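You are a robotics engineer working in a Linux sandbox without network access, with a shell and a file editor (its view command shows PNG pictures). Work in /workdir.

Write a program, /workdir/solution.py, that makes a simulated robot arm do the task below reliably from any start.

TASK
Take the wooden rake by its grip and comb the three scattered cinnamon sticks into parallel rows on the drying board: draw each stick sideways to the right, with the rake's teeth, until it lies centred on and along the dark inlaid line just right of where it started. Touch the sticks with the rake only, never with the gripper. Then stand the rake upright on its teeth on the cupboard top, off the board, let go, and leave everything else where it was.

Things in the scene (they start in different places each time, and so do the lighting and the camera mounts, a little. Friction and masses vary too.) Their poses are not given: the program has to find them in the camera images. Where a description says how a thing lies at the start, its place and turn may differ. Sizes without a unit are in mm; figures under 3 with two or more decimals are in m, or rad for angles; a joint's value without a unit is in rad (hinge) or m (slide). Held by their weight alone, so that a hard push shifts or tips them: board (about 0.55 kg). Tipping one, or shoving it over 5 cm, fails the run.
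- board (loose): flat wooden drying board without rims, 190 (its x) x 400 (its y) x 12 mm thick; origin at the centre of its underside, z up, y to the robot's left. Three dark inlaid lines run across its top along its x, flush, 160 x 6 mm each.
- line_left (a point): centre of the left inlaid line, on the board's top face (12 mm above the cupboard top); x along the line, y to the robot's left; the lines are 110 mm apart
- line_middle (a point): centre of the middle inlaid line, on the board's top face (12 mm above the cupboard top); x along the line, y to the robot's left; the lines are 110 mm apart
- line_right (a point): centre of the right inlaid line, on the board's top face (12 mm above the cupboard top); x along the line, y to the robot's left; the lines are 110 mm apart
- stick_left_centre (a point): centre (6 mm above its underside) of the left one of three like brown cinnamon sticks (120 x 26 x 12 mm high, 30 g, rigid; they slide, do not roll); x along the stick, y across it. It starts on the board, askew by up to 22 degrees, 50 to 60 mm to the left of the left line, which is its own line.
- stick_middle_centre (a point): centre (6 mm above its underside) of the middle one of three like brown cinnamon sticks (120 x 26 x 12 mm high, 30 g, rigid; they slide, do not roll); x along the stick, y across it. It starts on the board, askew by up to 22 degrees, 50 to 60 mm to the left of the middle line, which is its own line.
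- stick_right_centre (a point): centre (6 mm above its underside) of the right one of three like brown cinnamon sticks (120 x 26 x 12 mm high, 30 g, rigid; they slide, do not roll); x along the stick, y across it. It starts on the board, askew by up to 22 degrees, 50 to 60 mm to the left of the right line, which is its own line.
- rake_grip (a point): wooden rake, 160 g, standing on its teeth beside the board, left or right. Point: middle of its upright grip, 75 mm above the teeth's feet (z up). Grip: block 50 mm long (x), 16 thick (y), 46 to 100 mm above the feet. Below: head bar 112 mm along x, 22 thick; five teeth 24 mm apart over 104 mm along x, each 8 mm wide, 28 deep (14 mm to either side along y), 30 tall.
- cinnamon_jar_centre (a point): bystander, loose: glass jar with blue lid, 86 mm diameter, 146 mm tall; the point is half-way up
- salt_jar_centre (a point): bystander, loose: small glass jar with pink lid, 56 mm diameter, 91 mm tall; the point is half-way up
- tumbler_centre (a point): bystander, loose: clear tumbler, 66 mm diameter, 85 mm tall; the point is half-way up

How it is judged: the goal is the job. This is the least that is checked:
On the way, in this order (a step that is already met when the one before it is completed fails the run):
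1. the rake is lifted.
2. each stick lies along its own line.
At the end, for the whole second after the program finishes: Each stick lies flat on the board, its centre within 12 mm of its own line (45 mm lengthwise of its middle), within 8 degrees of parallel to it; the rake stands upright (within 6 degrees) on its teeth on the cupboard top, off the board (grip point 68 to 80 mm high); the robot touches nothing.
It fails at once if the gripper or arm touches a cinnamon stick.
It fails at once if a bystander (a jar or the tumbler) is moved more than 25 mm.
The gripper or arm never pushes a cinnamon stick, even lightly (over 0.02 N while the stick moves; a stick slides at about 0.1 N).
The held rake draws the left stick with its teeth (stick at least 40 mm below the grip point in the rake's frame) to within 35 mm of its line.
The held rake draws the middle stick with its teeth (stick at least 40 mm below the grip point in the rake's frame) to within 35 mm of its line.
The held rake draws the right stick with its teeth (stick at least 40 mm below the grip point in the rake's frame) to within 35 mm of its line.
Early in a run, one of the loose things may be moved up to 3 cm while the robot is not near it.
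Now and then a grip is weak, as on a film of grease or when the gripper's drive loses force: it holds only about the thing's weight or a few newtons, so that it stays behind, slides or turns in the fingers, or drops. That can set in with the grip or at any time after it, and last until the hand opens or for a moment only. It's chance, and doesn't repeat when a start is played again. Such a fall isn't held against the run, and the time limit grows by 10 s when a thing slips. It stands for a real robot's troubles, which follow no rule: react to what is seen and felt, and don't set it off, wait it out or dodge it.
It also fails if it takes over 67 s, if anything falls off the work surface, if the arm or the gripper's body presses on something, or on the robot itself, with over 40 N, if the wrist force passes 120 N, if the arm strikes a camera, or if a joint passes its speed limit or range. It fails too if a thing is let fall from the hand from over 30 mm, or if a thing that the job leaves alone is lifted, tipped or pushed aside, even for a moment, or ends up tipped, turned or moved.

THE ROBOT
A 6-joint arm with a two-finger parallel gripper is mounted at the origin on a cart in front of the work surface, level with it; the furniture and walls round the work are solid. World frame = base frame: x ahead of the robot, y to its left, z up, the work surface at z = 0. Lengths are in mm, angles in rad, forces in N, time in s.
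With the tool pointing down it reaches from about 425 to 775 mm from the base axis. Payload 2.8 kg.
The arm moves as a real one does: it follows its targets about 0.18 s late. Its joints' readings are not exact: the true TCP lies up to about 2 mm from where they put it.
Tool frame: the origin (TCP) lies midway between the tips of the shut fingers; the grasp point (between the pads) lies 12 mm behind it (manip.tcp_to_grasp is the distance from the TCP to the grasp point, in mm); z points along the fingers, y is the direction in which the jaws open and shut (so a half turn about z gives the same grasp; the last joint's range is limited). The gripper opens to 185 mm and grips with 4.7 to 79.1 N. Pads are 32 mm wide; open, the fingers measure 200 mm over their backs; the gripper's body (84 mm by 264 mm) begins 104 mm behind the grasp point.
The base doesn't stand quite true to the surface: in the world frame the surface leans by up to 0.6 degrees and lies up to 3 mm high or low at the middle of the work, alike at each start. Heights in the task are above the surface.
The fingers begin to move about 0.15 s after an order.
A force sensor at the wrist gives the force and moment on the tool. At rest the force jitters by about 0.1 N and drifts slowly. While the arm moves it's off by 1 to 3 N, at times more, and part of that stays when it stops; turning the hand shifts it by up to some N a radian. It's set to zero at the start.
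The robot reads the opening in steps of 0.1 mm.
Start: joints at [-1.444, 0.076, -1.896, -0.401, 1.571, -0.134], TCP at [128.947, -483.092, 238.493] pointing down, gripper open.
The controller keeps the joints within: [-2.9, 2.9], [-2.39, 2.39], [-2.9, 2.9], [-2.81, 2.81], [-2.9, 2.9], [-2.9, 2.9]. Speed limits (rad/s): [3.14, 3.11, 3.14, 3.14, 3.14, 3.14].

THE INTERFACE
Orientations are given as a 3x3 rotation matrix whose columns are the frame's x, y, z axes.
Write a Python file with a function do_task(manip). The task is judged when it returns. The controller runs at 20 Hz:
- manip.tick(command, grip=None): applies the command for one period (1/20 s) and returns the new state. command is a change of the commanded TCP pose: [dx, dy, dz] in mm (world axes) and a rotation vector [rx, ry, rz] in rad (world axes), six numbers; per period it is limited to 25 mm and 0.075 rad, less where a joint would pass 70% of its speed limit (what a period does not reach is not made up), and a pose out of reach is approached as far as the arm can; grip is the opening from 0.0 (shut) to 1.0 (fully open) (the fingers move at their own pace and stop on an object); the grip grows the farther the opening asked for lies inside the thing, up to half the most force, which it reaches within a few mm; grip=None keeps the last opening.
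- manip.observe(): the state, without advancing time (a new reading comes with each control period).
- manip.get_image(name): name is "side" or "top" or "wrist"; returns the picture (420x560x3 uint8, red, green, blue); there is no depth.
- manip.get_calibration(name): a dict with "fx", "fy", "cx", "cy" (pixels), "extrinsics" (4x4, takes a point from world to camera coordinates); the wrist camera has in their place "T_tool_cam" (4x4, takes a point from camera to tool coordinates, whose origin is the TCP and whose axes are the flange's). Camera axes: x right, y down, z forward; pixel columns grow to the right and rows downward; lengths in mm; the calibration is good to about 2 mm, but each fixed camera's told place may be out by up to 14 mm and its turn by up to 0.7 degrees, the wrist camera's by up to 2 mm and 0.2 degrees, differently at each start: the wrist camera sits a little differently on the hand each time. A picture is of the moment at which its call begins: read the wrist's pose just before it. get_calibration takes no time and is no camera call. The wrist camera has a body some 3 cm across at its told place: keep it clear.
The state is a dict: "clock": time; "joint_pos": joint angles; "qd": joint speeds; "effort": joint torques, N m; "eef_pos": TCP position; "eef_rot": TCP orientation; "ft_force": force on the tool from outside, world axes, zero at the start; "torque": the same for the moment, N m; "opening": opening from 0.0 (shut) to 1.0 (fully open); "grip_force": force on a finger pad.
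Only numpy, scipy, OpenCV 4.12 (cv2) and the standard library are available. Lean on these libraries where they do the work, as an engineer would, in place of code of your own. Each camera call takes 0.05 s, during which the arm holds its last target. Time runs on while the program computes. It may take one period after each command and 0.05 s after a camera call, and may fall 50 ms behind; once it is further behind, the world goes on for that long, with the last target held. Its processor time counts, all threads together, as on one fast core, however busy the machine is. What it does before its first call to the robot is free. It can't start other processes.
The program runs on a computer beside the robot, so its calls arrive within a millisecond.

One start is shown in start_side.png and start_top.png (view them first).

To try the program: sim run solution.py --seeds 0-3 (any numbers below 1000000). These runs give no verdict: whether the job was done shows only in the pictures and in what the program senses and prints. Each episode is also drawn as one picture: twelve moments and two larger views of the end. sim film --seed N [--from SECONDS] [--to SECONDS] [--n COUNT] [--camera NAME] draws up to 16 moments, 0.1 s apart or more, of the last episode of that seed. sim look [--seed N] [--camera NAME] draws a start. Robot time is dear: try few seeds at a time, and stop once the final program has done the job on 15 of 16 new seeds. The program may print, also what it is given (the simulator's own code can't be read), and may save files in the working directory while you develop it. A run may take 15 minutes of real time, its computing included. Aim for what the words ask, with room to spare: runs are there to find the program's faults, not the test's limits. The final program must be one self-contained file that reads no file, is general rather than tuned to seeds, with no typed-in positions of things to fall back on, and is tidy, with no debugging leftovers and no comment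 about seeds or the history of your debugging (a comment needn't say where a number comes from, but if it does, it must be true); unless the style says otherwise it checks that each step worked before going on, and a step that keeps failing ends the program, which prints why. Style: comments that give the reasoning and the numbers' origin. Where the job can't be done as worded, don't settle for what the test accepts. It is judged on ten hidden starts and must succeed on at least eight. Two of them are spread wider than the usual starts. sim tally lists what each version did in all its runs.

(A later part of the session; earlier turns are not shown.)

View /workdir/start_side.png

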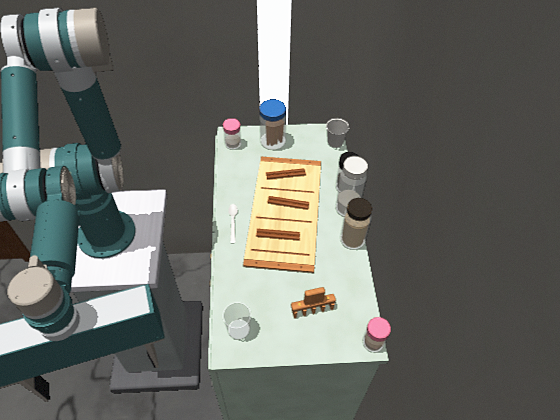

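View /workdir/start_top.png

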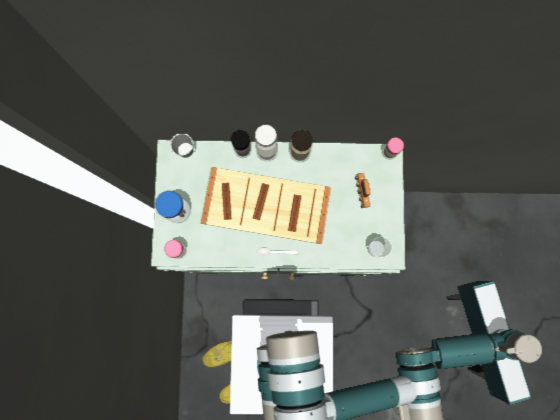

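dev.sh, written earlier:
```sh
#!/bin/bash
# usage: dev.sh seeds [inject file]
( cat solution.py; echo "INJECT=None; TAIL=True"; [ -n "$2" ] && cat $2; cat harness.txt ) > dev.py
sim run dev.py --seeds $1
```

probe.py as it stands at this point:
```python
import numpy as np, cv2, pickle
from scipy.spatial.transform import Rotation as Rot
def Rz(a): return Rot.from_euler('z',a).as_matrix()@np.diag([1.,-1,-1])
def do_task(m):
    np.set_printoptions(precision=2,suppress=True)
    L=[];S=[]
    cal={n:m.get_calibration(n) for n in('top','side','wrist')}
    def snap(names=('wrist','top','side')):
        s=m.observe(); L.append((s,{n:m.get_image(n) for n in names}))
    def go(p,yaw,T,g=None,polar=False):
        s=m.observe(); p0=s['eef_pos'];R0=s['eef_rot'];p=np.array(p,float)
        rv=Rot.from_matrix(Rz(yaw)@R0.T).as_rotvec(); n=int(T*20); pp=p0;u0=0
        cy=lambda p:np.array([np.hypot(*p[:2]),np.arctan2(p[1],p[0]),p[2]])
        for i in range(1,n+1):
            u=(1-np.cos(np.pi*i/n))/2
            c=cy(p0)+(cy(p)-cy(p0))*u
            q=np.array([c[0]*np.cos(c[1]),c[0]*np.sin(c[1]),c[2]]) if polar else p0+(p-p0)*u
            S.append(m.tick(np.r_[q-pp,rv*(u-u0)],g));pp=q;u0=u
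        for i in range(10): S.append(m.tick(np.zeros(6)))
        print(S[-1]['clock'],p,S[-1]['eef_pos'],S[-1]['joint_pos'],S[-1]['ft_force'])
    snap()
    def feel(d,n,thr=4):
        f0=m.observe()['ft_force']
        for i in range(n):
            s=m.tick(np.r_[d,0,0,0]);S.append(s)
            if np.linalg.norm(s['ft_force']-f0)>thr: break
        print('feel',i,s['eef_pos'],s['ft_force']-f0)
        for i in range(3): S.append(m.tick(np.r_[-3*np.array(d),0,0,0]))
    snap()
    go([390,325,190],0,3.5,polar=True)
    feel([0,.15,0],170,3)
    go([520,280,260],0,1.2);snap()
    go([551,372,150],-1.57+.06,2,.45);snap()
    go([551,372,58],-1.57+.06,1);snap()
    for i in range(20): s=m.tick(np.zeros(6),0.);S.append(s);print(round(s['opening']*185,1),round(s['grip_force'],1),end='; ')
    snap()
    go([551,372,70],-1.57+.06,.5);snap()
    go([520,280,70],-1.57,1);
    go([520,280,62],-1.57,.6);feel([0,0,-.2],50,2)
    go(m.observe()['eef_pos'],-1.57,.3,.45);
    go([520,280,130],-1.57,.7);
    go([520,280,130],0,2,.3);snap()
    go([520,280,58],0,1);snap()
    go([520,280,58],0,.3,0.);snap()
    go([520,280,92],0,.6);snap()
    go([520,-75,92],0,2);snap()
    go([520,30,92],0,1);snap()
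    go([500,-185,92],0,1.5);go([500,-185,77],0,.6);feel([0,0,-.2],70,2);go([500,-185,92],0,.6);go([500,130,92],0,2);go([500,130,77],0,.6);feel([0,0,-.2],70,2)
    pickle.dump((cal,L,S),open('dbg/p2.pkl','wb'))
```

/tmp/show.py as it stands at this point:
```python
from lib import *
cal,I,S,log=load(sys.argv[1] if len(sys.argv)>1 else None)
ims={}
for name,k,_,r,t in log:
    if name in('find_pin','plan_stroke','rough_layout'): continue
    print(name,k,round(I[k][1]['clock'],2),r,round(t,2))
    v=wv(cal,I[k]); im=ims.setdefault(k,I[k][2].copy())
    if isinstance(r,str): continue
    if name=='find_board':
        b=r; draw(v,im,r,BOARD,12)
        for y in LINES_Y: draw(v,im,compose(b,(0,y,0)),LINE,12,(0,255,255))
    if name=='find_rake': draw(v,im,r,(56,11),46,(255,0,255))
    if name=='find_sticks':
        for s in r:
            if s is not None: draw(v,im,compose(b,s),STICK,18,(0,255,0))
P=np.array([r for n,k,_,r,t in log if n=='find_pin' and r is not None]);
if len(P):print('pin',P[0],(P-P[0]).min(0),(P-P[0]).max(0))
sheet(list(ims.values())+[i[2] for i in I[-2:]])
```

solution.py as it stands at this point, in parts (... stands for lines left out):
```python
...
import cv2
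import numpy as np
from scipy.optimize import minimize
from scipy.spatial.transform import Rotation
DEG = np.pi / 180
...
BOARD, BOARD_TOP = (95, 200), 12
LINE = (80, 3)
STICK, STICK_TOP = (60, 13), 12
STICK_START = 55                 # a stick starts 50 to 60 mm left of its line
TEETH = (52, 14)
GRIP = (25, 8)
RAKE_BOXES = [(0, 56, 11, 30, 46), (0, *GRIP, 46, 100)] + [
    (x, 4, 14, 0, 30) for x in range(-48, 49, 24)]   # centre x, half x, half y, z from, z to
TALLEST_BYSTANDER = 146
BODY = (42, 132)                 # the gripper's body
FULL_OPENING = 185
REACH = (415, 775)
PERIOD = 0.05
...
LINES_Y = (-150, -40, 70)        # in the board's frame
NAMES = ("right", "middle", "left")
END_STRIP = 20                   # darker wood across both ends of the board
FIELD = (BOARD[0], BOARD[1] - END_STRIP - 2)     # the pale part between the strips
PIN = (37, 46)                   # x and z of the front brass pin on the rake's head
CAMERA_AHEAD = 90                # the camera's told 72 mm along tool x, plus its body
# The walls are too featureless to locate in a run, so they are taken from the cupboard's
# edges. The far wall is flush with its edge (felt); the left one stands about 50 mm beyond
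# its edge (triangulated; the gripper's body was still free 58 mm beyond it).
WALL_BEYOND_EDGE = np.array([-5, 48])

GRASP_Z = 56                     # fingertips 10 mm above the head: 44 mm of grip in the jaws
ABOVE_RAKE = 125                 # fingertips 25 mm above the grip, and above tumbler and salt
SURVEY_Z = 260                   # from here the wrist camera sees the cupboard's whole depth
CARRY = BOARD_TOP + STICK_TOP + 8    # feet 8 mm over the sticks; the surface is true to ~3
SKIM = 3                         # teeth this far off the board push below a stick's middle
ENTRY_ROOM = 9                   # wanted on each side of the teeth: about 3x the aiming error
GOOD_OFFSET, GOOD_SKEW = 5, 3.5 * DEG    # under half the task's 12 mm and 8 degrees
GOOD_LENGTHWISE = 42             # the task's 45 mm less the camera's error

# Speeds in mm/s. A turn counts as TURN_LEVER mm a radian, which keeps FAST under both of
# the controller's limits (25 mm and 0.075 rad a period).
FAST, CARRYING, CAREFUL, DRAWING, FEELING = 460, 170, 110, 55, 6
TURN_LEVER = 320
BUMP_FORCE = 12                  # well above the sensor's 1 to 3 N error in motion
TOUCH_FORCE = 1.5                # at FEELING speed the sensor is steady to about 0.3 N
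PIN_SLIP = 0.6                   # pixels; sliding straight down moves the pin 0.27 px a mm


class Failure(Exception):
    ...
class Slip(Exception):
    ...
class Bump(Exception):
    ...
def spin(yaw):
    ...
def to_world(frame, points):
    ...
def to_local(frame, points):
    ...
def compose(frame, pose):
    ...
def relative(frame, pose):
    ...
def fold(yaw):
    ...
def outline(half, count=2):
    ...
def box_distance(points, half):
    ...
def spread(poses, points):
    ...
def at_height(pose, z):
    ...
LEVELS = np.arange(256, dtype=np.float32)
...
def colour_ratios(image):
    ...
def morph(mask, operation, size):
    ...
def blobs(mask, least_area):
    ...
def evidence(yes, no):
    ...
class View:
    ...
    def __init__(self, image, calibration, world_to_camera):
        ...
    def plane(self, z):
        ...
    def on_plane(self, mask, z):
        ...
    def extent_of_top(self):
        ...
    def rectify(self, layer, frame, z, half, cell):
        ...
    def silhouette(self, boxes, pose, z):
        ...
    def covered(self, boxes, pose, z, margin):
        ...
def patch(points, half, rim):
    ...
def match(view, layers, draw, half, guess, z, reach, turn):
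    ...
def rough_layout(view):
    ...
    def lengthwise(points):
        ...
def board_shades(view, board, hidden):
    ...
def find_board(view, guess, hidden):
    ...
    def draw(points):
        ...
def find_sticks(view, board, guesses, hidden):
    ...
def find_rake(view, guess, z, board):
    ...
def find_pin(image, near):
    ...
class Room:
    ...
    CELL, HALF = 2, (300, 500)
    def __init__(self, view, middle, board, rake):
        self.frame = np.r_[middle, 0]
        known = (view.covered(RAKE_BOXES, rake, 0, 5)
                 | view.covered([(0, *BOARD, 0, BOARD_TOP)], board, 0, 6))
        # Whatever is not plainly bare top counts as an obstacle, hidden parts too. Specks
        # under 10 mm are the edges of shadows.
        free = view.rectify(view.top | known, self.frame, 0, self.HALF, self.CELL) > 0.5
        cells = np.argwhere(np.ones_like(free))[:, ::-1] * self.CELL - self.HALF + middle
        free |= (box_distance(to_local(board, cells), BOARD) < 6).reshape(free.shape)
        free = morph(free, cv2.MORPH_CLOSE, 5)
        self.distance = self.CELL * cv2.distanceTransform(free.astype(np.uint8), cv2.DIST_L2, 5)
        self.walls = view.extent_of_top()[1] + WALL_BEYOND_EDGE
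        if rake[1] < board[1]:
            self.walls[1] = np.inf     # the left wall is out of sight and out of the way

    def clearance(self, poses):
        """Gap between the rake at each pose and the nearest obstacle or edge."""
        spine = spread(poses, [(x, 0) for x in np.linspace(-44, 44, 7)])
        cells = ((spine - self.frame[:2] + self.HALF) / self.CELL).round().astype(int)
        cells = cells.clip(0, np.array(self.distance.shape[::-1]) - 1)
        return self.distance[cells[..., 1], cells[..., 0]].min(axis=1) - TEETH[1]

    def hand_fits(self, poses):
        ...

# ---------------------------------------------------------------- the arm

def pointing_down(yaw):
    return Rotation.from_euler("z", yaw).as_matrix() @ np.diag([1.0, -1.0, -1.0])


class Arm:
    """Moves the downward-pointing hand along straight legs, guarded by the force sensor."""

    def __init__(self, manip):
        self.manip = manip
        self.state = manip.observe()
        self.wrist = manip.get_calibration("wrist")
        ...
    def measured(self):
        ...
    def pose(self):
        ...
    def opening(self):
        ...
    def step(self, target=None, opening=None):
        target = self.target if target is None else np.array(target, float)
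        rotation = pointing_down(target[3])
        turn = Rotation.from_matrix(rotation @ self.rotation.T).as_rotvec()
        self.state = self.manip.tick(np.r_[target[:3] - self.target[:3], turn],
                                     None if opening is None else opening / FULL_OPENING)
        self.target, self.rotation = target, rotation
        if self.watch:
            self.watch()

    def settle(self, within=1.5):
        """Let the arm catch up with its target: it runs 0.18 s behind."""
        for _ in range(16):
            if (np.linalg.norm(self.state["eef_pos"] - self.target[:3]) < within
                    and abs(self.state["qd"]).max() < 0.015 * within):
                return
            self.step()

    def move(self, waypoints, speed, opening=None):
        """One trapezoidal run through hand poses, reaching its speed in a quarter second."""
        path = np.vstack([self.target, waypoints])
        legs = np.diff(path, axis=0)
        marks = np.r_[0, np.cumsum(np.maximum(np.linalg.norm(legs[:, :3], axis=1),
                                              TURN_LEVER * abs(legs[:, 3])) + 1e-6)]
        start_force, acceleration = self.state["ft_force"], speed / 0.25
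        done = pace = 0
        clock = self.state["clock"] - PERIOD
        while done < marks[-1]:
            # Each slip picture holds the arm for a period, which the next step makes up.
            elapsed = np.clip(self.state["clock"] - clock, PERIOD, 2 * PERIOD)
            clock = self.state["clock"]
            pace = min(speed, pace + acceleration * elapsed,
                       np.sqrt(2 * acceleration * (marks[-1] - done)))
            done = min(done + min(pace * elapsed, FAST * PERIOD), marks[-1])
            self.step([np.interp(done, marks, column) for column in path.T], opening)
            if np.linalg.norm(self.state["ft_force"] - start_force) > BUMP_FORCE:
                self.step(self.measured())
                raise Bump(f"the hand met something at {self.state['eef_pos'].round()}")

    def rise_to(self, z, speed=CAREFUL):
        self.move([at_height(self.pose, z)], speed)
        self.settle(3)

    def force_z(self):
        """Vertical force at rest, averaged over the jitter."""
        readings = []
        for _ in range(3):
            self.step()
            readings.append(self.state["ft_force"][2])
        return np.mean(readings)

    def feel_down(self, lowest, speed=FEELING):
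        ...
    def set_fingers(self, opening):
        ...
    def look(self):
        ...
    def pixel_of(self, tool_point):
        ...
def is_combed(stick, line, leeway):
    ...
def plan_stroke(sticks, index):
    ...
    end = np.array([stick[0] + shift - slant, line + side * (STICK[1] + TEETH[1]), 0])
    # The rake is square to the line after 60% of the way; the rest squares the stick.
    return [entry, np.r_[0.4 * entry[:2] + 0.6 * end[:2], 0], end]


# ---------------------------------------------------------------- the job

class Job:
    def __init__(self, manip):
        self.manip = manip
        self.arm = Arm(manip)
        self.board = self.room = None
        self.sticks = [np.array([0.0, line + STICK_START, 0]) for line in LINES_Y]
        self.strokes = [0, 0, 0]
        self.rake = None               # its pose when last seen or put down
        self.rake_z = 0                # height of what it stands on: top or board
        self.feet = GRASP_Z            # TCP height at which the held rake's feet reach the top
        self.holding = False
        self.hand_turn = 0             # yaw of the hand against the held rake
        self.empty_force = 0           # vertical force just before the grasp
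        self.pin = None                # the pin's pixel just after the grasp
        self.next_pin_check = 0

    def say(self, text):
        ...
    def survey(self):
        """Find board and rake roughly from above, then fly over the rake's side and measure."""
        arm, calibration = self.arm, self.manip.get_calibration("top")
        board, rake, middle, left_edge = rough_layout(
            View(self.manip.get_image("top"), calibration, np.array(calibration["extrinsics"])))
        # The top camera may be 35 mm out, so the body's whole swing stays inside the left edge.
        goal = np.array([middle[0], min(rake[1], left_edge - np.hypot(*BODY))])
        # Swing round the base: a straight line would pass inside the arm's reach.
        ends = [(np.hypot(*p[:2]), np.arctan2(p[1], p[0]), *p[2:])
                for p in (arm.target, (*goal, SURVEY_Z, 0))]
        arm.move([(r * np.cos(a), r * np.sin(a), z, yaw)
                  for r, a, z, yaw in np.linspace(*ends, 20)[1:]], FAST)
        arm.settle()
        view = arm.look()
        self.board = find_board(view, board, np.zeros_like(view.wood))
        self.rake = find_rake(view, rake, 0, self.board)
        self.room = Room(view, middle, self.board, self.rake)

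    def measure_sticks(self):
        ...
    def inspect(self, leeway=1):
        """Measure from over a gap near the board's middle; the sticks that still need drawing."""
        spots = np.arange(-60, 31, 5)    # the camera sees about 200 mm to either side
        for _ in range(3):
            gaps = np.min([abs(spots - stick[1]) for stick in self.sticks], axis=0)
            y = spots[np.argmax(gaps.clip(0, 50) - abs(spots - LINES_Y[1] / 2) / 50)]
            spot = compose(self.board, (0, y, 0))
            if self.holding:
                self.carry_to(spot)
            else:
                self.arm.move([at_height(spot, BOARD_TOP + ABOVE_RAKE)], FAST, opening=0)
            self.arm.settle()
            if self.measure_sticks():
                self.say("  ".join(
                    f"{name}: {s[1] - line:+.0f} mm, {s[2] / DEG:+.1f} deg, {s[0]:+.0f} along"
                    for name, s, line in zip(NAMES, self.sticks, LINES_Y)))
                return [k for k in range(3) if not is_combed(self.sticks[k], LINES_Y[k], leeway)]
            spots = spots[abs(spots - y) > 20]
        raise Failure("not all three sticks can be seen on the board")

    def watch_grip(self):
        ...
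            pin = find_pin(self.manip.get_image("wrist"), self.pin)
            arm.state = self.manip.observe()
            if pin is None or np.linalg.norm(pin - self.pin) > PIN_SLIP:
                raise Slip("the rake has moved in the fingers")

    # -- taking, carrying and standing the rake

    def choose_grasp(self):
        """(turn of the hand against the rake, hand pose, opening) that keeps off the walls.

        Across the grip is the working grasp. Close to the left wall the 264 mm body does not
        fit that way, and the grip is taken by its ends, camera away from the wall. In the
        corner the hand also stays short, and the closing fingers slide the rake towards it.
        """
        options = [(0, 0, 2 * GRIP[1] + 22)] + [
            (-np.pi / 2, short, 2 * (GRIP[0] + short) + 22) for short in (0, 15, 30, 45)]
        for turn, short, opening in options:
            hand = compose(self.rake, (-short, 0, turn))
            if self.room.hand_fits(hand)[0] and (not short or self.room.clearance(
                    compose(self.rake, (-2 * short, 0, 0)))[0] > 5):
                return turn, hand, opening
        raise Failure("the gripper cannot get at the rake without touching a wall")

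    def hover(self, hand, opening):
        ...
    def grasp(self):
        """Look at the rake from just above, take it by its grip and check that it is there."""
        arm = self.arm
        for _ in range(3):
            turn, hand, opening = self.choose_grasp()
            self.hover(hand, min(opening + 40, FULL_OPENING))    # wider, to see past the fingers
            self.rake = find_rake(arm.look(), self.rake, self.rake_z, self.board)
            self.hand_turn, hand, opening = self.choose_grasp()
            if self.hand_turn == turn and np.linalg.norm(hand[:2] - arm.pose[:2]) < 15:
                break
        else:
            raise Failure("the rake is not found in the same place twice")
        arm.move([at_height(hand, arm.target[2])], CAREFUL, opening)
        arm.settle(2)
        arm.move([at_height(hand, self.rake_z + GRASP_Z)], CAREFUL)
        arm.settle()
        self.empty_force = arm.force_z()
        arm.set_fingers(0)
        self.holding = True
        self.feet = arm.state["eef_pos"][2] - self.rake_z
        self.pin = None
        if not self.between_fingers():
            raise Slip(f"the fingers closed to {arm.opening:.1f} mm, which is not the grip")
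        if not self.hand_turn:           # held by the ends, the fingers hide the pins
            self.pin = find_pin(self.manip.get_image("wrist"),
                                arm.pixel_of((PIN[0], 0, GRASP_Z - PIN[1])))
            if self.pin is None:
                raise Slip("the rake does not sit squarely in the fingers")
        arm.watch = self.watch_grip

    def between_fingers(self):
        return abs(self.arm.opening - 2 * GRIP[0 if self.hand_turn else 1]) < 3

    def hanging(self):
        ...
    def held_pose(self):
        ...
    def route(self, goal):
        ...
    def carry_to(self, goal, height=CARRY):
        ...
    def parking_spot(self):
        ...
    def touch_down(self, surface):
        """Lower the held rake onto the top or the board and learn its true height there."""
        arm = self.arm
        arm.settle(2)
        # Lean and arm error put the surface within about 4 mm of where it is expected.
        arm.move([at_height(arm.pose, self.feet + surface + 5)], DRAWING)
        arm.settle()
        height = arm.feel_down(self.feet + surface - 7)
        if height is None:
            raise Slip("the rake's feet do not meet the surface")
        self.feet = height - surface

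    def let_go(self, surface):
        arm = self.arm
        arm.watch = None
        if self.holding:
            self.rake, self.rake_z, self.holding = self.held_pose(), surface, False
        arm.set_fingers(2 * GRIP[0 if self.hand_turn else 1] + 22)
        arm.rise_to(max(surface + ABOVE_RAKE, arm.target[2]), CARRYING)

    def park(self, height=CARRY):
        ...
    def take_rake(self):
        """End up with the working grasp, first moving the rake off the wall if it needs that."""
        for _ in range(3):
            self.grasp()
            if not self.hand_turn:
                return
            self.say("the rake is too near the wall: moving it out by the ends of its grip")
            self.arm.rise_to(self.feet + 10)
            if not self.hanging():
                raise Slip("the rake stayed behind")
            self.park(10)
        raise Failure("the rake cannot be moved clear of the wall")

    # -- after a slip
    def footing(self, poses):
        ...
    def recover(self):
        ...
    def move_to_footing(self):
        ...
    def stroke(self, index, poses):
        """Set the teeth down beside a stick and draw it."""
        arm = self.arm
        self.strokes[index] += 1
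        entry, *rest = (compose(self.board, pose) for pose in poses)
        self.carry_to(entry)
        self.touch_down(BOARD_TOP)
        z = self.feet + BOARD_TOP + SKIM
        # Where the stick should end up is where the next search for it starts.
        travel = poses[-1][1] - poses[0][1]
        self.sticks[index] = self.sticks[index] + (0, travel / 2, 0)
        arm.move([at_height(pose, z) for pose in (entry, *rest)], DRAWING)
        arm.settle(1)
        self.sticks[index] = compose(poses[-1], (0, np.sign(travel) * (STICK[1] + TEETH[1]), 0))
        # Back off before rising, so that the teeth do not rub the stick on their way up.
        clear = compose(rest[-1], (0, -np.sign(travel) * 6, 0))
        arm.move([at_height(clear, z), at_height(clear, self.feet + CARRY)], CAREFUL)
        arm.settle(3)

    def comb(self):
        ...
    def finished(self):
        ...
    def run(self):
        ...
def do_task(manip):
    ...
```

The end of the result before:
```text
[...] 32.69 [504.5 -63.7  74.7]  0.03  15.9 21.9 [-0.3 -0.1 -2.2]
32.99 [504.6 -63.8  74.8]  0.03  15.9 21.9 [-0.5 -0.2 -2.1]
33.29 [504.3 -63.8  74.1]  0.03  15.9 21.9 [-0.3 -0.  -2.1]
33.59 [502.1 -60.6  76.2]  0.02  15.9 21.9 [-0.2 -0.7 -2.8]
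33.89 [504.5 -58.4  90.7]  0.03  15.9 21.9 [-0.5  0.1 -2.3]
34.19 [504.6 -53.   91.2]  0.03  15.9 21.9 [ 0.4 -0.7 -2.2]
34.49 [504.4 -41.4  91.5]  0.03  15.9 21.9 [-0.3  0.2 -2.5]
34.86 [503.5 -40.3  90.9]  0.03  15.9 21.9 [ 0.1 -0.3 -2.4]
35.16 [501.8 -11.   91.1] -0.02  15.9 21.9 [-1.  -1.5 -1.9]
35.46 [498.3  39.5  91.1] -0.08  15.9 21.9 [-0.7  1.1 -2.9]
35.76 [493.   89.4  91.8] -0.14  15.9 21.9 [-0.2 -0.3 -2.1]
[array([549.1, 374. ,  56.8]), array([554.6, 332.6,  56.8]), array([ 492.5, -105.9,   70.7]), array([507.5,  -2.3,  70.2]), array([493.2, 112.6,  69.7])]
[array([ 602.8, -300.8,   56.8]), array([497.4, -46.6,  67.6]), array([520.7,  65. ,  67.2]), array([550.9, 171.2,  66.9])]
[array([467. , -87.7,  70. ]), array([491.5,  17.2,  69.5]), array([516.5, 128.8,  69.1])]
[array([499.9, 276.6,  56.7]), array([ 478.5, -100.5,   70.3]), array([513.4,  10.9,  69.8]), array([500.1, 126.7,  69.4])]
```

```bash
cd /workdir; python3 - <<'E'
s=open('solution.py').read()
def rep(a,b):
    global s
    assert s.count(a)==1,a
    s=s.replace(a,b)
rep('''        target = self.target if target is None else np.array(target, float)
        rotation =''','''        """One period towards target. The controller drops whatever exceeds its limit for a
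        period, so the step is cut to size here and the target on record stays true."""
        change = np.zeros(4) if target is None else target - self.target
        target = self.target + change / max(1, length(change) / (FAST * PERIOD))
        rotation =''')
rep('''class Arm:''','''def length(change):
    """Size of a change of hand pose, in mm."""
    return np.maximum(np.linalg.norm(change[..., :3], axis=-1), TURN_LEVER * abs(change[..., 3]))


class Arm:''')
rep('''        legs = np.diff(path, axis=0)
        marks = np.r_[0, np.cumsum(np.maximum(np.linalg.norm(legs[:, :3], axis=1),
                                              TURN_LEVER * abs(legs[:, 3])) + 1e-6)]
''','''        marks = np.r_[0, np.cumsum(length(np.diff(path, axis=0)) + 1e-6)]
''')
a=s.index("    def settle("); b=s.index("    def move(")
s=s[:a]+'''    def settle(self, within=2):
        """Let the arm catch up with its target: it runs 0.18 s behind."""
        goal = self.target
        for count in range(1, 40):
            if (length(self.measured() - goal) < within
                    and abs(self.state["qd"]).max() < 0.015 * within):
                return
            if count % 12 == 0 and np.linalg.norm(self.state["ft_force"]) < BUMP_FORCE / 2:
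                # Long overdue and not in contact: the controller cut a step short. Make it up.
                self.target = self.measured()
                self.rotation = self.state["eef_rot"]
            self.step(goal)
        raise Bump(f"the hand does not get to {goal[:3].round()}")

'''+s[b:]
rep("self.step([np.interp(done, marks, column) for column in path.T], opening)","self.step(np.array([np.interp(done, marks, axis) for axis in path.T]), opening)")
rep("        arm.settle(1)\n","        arm.settle()\n")
rep("        self.settle(3)\n","        self.settle(4)\n")
rep("CAREFUL)\n        arm.settle(3)\n","CAREFUL)\n        arm.settle(4)\n")
rep("= 460, 170, 110, 55, 6","= 460, 190, 130, 65, 7")
rep("SKIM = 3  ","SKIM = 4  ")
# grasp choice
rep('''    def choose_grasp(self):
        """(turn of the hand against the rake, hand pose, opening) that keeps off the walls.
''','''    def choose_grasp(self, turns=(0, -np.pi / 2)):
        """(turn of the hand against the rake, hand pose, opening) that keeps off the walls.
''')
rep('''        options = [(0, 0, 2 * GRIP[1] + 22)] + [
            (-np.pi / 2, short, 2 * (GRIP[0] + short) + 22) for short in (0, 15, 30, 45)]
        for turn, short, opening in options:
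            hand = compose(self.rake, (-short, 0, turn))
            if self.room.hand_fits(hand)[0] and (not short or self.room.clearance(
                    compose(self.rake, (-2 * short, 0, 0)))[0] > 5):
                return turn, hand, opening
''','''        for turn in turns:
            for short in (0, 15, 30, 45) if turn else (0,):
                hand = compose(self.rake, (-short, 0, turn))
                # The near finger comes down twice that far from the grip's end.
                free = not short or self.room.clearance(compose(self.rake, (-2 * short, 0, 0))) > 5
                if free and self.room.hand_fits(hand):
                    return turn, hand, grip_width(turn) + 2 * (short + FINGER_ROOM)
''')
rep('''        for _ in range(3):
            turn, hand, opening = self.choose_grasp()
''','''        turn, hand, opening = self.choose_grasp()
        for _ in range(3):
''')
rep('''            self.hand_turn, hand, opening = self.choose_grasp()
            if self.hand_turn == turn and np.linalg.norm(hand[:2] - arm.pose[:2]) < 15:
                break
''','''            # Keep to the same grasp while it fits, or a borderline rake would flip the choice.
            turn, hand, opening = self.choose_grasp((turn, -np.pi / 2 - turn))
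            if length(at_height(hand - arm.pose, 0)) < 40:
                break
''')
rep('''        arm.move([at_height(hand, arm.target[2])], CAREFUL, opening)
        arm.settle(2)
''','''        self.hand_turn = turn
        arm.move([at_height(hand, arm.target[2])], CAREFUL, opening)
        arm.settle(4)
''')
rep("abs(self.arm.opening - 2 * GRIP[0 if self.hand_turn else 1]) < 3","self.holding and abs(self.arm.opening - grip_width(self.hand_turn)) < 3")
rep("arm.set_fingers(2 * GRIP[0 if self.hand_turn else 1] + 22)","arm.set_fingers(grip_width(self.hand_turn) + 2 * FINGER_ROOM)")
rep('''class Job:''','''def grip_width(hand_turn):
    return 2 * GRIP[0 if hand_turn else 1]


class Job:''')
rep("ABOVE_RAKE = 125 ","FINGER_ROOM = 11                 # each side of the grip; more could graze a neighbouring jar\nABOVE_RAKE = 125 ")
# room refresh
rep('''        free = morph(free, cv2.MORPH_CLOSE, 5)
        self.distance = self.CELL * cv2.distanceTransform(free.astype(np.uint8), cv2.DIST_L2, 5)
''','''        self.keep_free(free)
''')
rep('''        # Whatever is not plainly bare top counts as an obstacle, hidden parts too. Specks
        # under 10 mm are the edges of shadows.
''','''        # Whatever is not plainly bare top counts as an obstacle, hidden parts too.
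''')
rep('''    def clearance(self, poses):''','''    def keep_free(self, free):
        self.free = morph(free, cv2.MORPH_CLOSE, 5)      # specks under 10 mm are shadows' edges
        self.distance = self.CELL * cv2.distanceTransform(self.free.astype(np.uint8),
                                                          cv2.DIST_L2, 5)

    def add_obstacles(self, view, hand, opening):
        """Also block what a later picture shows, in case a bystander has been moved since."""
        gripper = [(0, 17, opening / 2 + 8, 0, 116), (0, 24, BODY[1], 95, 116)]   # fingers, rail
        other = ~(view.top | morph(view.wood, cv2.MORPH_DILATE, 9)
                  | view.covered(gripper, hand[[0, 1, 3]], hand[2], 8))
        self.keep_free(self.free & (view.rectify(other, self.frame, 0, self.HALF, self.CELL) < 0.5))

    def clearance(self, poses):''')
rep('''            self.grasp()
            if not self.hand_turn:
                return
            self.say("the rake is too near the wall: moving it out by the ends of its grip")
            self.arm.rise_to(self.feet + 10)
            if not self.hanging():
                raise Slip("the rake stayed behind")
            self.park(10)
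''','''            self.grasp()
            # Held by the ends it only has to clear the bare top.
            arm.rise_to(self.feet + (10 if self.hand_turn else CARRY))
            self.room.add_obstacles(arm.look(), arm.measured(), arm.opening)
            if not self.hand_turn:
                return
            self.say("the rake is too near the wall: moving it out by the ends of its grip")
            if not self.hanging():
                raise Slip("the rake stayed behind")
            self.park(10)
''')
rep('''if it needs that."""
''','''if it needs that."""
        arm = self.arm
''')
rep('''        self.touch_down(BOARD_TOP)
        z = self.feet + BOARD_TOP + SKIM
''','''        # One touch for each grasp is enough: the lean changes the height by 1 mm a line at most.
        if not self.board_felt:
            self.touch_down(BOARD_TOP)
            self.board_felt = True
        z = self.feet + BOARD_TOP + SKIM
        arm.settle(3)
''')
rep("        self.pin = None\n        if not self.between","        self.pin, self.board_felt = None, False\n        if not self.between")
rep("        self.hand_turn = 0  ","        self.board_felt = False\n        self.hand_turn = 0  ")
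rep("        arm.settle(2)\n        # Lean","        arm.settle(3)\n        # Lean")
rep("within about 4 mm of where it is expected.\n        arm.move([at_height(arm.pose, self.feet + surface + 5)], DRAWING)","within about 3 mm of where it is expected.\n        arm.move([at_height(arm.pose, self.feet + surface + 4)], DRAWING)")
rep('''        arm.move([at_height(pose, z) for pose in (entry, *rest)], DRAWING)
''','''        arm.move([at_height(entry, z)], DRAWING)
        arm.settle(4)
        arm.move([at_height(pose, z) for pose in rest], DRAWING)
''')
open('solution.py','w').write(s)
h=open('harness.txt').read()
h=h.replace("        cal={n:m.get_calibration(n) for n in('top','side','wrist')}\n","").replace("    _m=_M(m)\n","    _m=_M(m); cal={n:m.get_calibration(n) for n in('top','side','wrist')}\n")
h=h.replace("'plan_stroke'): _wrap(_n)","""'plan_stroke'): _wrap(_n)
_kf=Room.keep_free
def _kf2(s,f): _kf(s,f); _log.append(('room',len(_m.I)-1,None,(s.frame,s.free),0))
Room.keep_free=_kf2""")
open('harness.txt','w').write(h)
E
sed -i "s/'rough_layout'): continue/'rough_layout','room'): continue/" /tmp/show.py
./dev.sh 4-5; ./dev.sh 9-10;  ./dev.sh 40
```

```text
seed 4: ran (31.69 s, 0.54 s of it while the program computed)
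  peaks (forces smoothed over 0.04 s; joint_speed as a share of its limit): {'wrist_N': 6.99, 'joint_speed': 0.44}
  printed:
      7.5 s  right: +57 mm, -5.5 deg, -2 along  middle: +55 mm, -1.5 deg, +10 along  left: +53 mm, -14.5 deg, +3 along
     13.6 s  right: +0 mm, +0.0 deg, -2 along  middle: +55 mm, -1.5 deg, +10 along  left: +53 mm, -14.5 deg, +3 along
     17.7 s  right: +0 mm, +0.0 deg, -2 along  middle: +1 mm, +0.0 deg, +7 along  left: +54 mm, -14.0 deg, +3 along
     23.0 s  right: +1 mm, +0.0 deg, -2 along  middle: +2 mm, -0.5 deg, +5 along  left: +2 mm, +0.0 deg, -1 along
     30.2 s  right: +1 mm, +0.0 deg, -2 along  middle: +2 mm, -0.5 deg, +4 along  left: +2 mm, +0.0 deg, -2 along
     30.2 s  done: the sticks lie on their lines and the rake stands beside the board
    dbg/r_2191540.pkl
seed 5: ran (47.45 s, 0.45 s of it while the program computed)
  peaks (forces smoothed over 0.04 s; joint_speed as a share of its limit): {'wrist_N': 5.86, 'joint_speed': 0.47}
  printed:
      8.3 s  the rake is too near the wall: moving it out by the ends of its grip
     16.1 s  the grip has lost its force: putting the rake down
     22.5 s  right: +60 mm, +15.0 deg, -3 along  middle: +61 mm, -11.5 deg, -14 along  left: +54 mm, -19.5 deg, -14 along
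     28.5 s  right: -0 mm, +0.0 deg, +1 along  middle: +61 mm, -11.5 deg, -14 along  left: +54 mm, -19.5 deg, -14 along
     33.0 s  right: -0 mm, +0.0 deg, +1 along  middle: +0 mm, +0.0 deg, -6 along  left: +55 mm, -20.0 deg, -15 along
     38.6 s  right: -0 mm, +0.0 deg, +1 along  middle: +0 mm, +0.0 deg, -6 along  left: -0 mm, +0.0 deg, -11 along
     45.9 s  right: -0 mm, -0.5 deg, +1 along  middle: +0 mm, -0.5 deg, -8 along  left: -0 mm, -0.5 deg, -11 along
     45.9 s  done: the sticks lie on their lines and the rake stands beside the board
    dbg/r_2191921.pkl
seed 4 drawn, picture: /workdir/pics/film_17_4.png
seed 5 drawn, picture: /workdir/pics/film_17_5.png
2 run
seed 9: ran (33.48 s, 0.53 s of it while the program computed)
  peaks (forces smoothed over 0.04 s; joint_speed as a share of its limit): {'wrist_N': 7.42, 'joint_speed': 0.44}
  printed:
      8.0 s  right: +58 mm, +13.0 deg, -16 along  middle: +55 mm, -18.5 deg, -16 along  left: +60 mm, +18.5 deg, +6 along
     14.8 s  right: -1 mm, +0.0 deg, -6 along  middle: +55 mm, -19.0 deg, -16 along  left: +60 mm, +18.5 deg, +6 along
     19.6 s  right: -2 mm, +0.0 deg, -6 along  middle: -0 mm, +0.0 deg, -9 along  left: +60 mm, +18.0 deg, +6 along
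     25.0 s  right: -2 mm, +0.0 deg, -6 along  middle: -0 mm, -0.5 deg, -9 along  left: +0 mm, +0.0 deg, +5 along
     32.0 s  right: +0 mm, +0.0 deg, -6 along  middle: +1 mm, +0.0 deg, -12 along  left: +1 mm, +0.0 deg, +5 along
     32.0 s  done: the sticks lie on their lines and the rake stands beside the board
    dbg/r_2194987.pkl
seed 10: ran (34.3 s, 0.5 s of it while the program computed)
  peaks (forces smoothed over 0.04 s; joint_speed as a share of its limit): {'wrist_N': 6.9, 'joint_speed': 0.42}
  printed:
      9.5 s  right: +58 mm, +19.0 deg, +1 along  middle: +60 mm, -7.0 deg, -3 along  left: +52 mm, +15.0 deg, -0 along
     16.1 s  right: +2 mm, +0.0 deg, +4 along  middle: +60 mm, -7.0 deg, -3 along  left: +52 mm, +15.0 deg, -0 along
     20.4 s  right: +2 mm, +0.0 deg, +4 along  middle: +2 mm, +0.5 deg, +0 along  left: +52 mm, +15.0 deg, -1 along
     25.5 s  right: +2 mm, +0.0 deg, +4 along  middle: +2 mm, +0.0 deg, -1 along  left: +2 mm, +0.0 deg, +2 along
     32.8 s  right: +2 mm, +0.0 deg, +5 along  middle: +2 mm, +0.0 deg, -1 along  left: +2 mm, +0.0 deg, +4 along
     32.8 s  done: the sticks lie on their lines and the rake stands beside the board
    dbg/r_2193424.pkl
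seed 9 drawn, picture: /workdir/pics/film_19_9.png
seed 10 drawn, picture: /workdir/pics/film_19_10.png
2 run
seed 40: ran (42.18 s, 0.48 s of it while the program computed)
  peaks (forces smoothed over 0.04 s; joint_speed as a share of its limit): {'wrist_N': 7.59, 'joint_speed': 0.54}
  printed:
      7.5 s  the rake is too near the wall: moving it out by the ends of its grip
     18.0 s  right: +50 mm, -8.0 deg, +3 along  middle: +58 mm, -17.0 deg, +2 along  left: +59 mm, -7.0 deg, +6 along
     23.7 s  right: +0 mm, +0.0 deg, -2 along  middle: +57 mm, -17.0 deg, +3 along  left: +58 mm, -7.5 deg, +6 along
     28.3 s  right: +0 mm, +0.0 deg, -2 along  middle: +2 mm, +0.0 deg, -0 along  left: +59 mm, -7.0 deg, +5 along
     33.4 s  right: +1 mm, +0.0 deg, -2 along  middle: +3 mm, +0.0 deg, -2 along  left: +3 mm, +0.0 deg, +2 along
     40.7 s  right: +1 mm, +0.0 deg, -2 along  middle: +3 mm, +0.0 deg, -3 along  left: +3 mm, +0.0 deg, +2 along
     40.7 s  done: the sticks lie on their lines and the rake stands beside the board
    dbg/r_2197803.pkl
seed 40 drawn, picture: /workdir/pics/film_20_40.png
1 run
```

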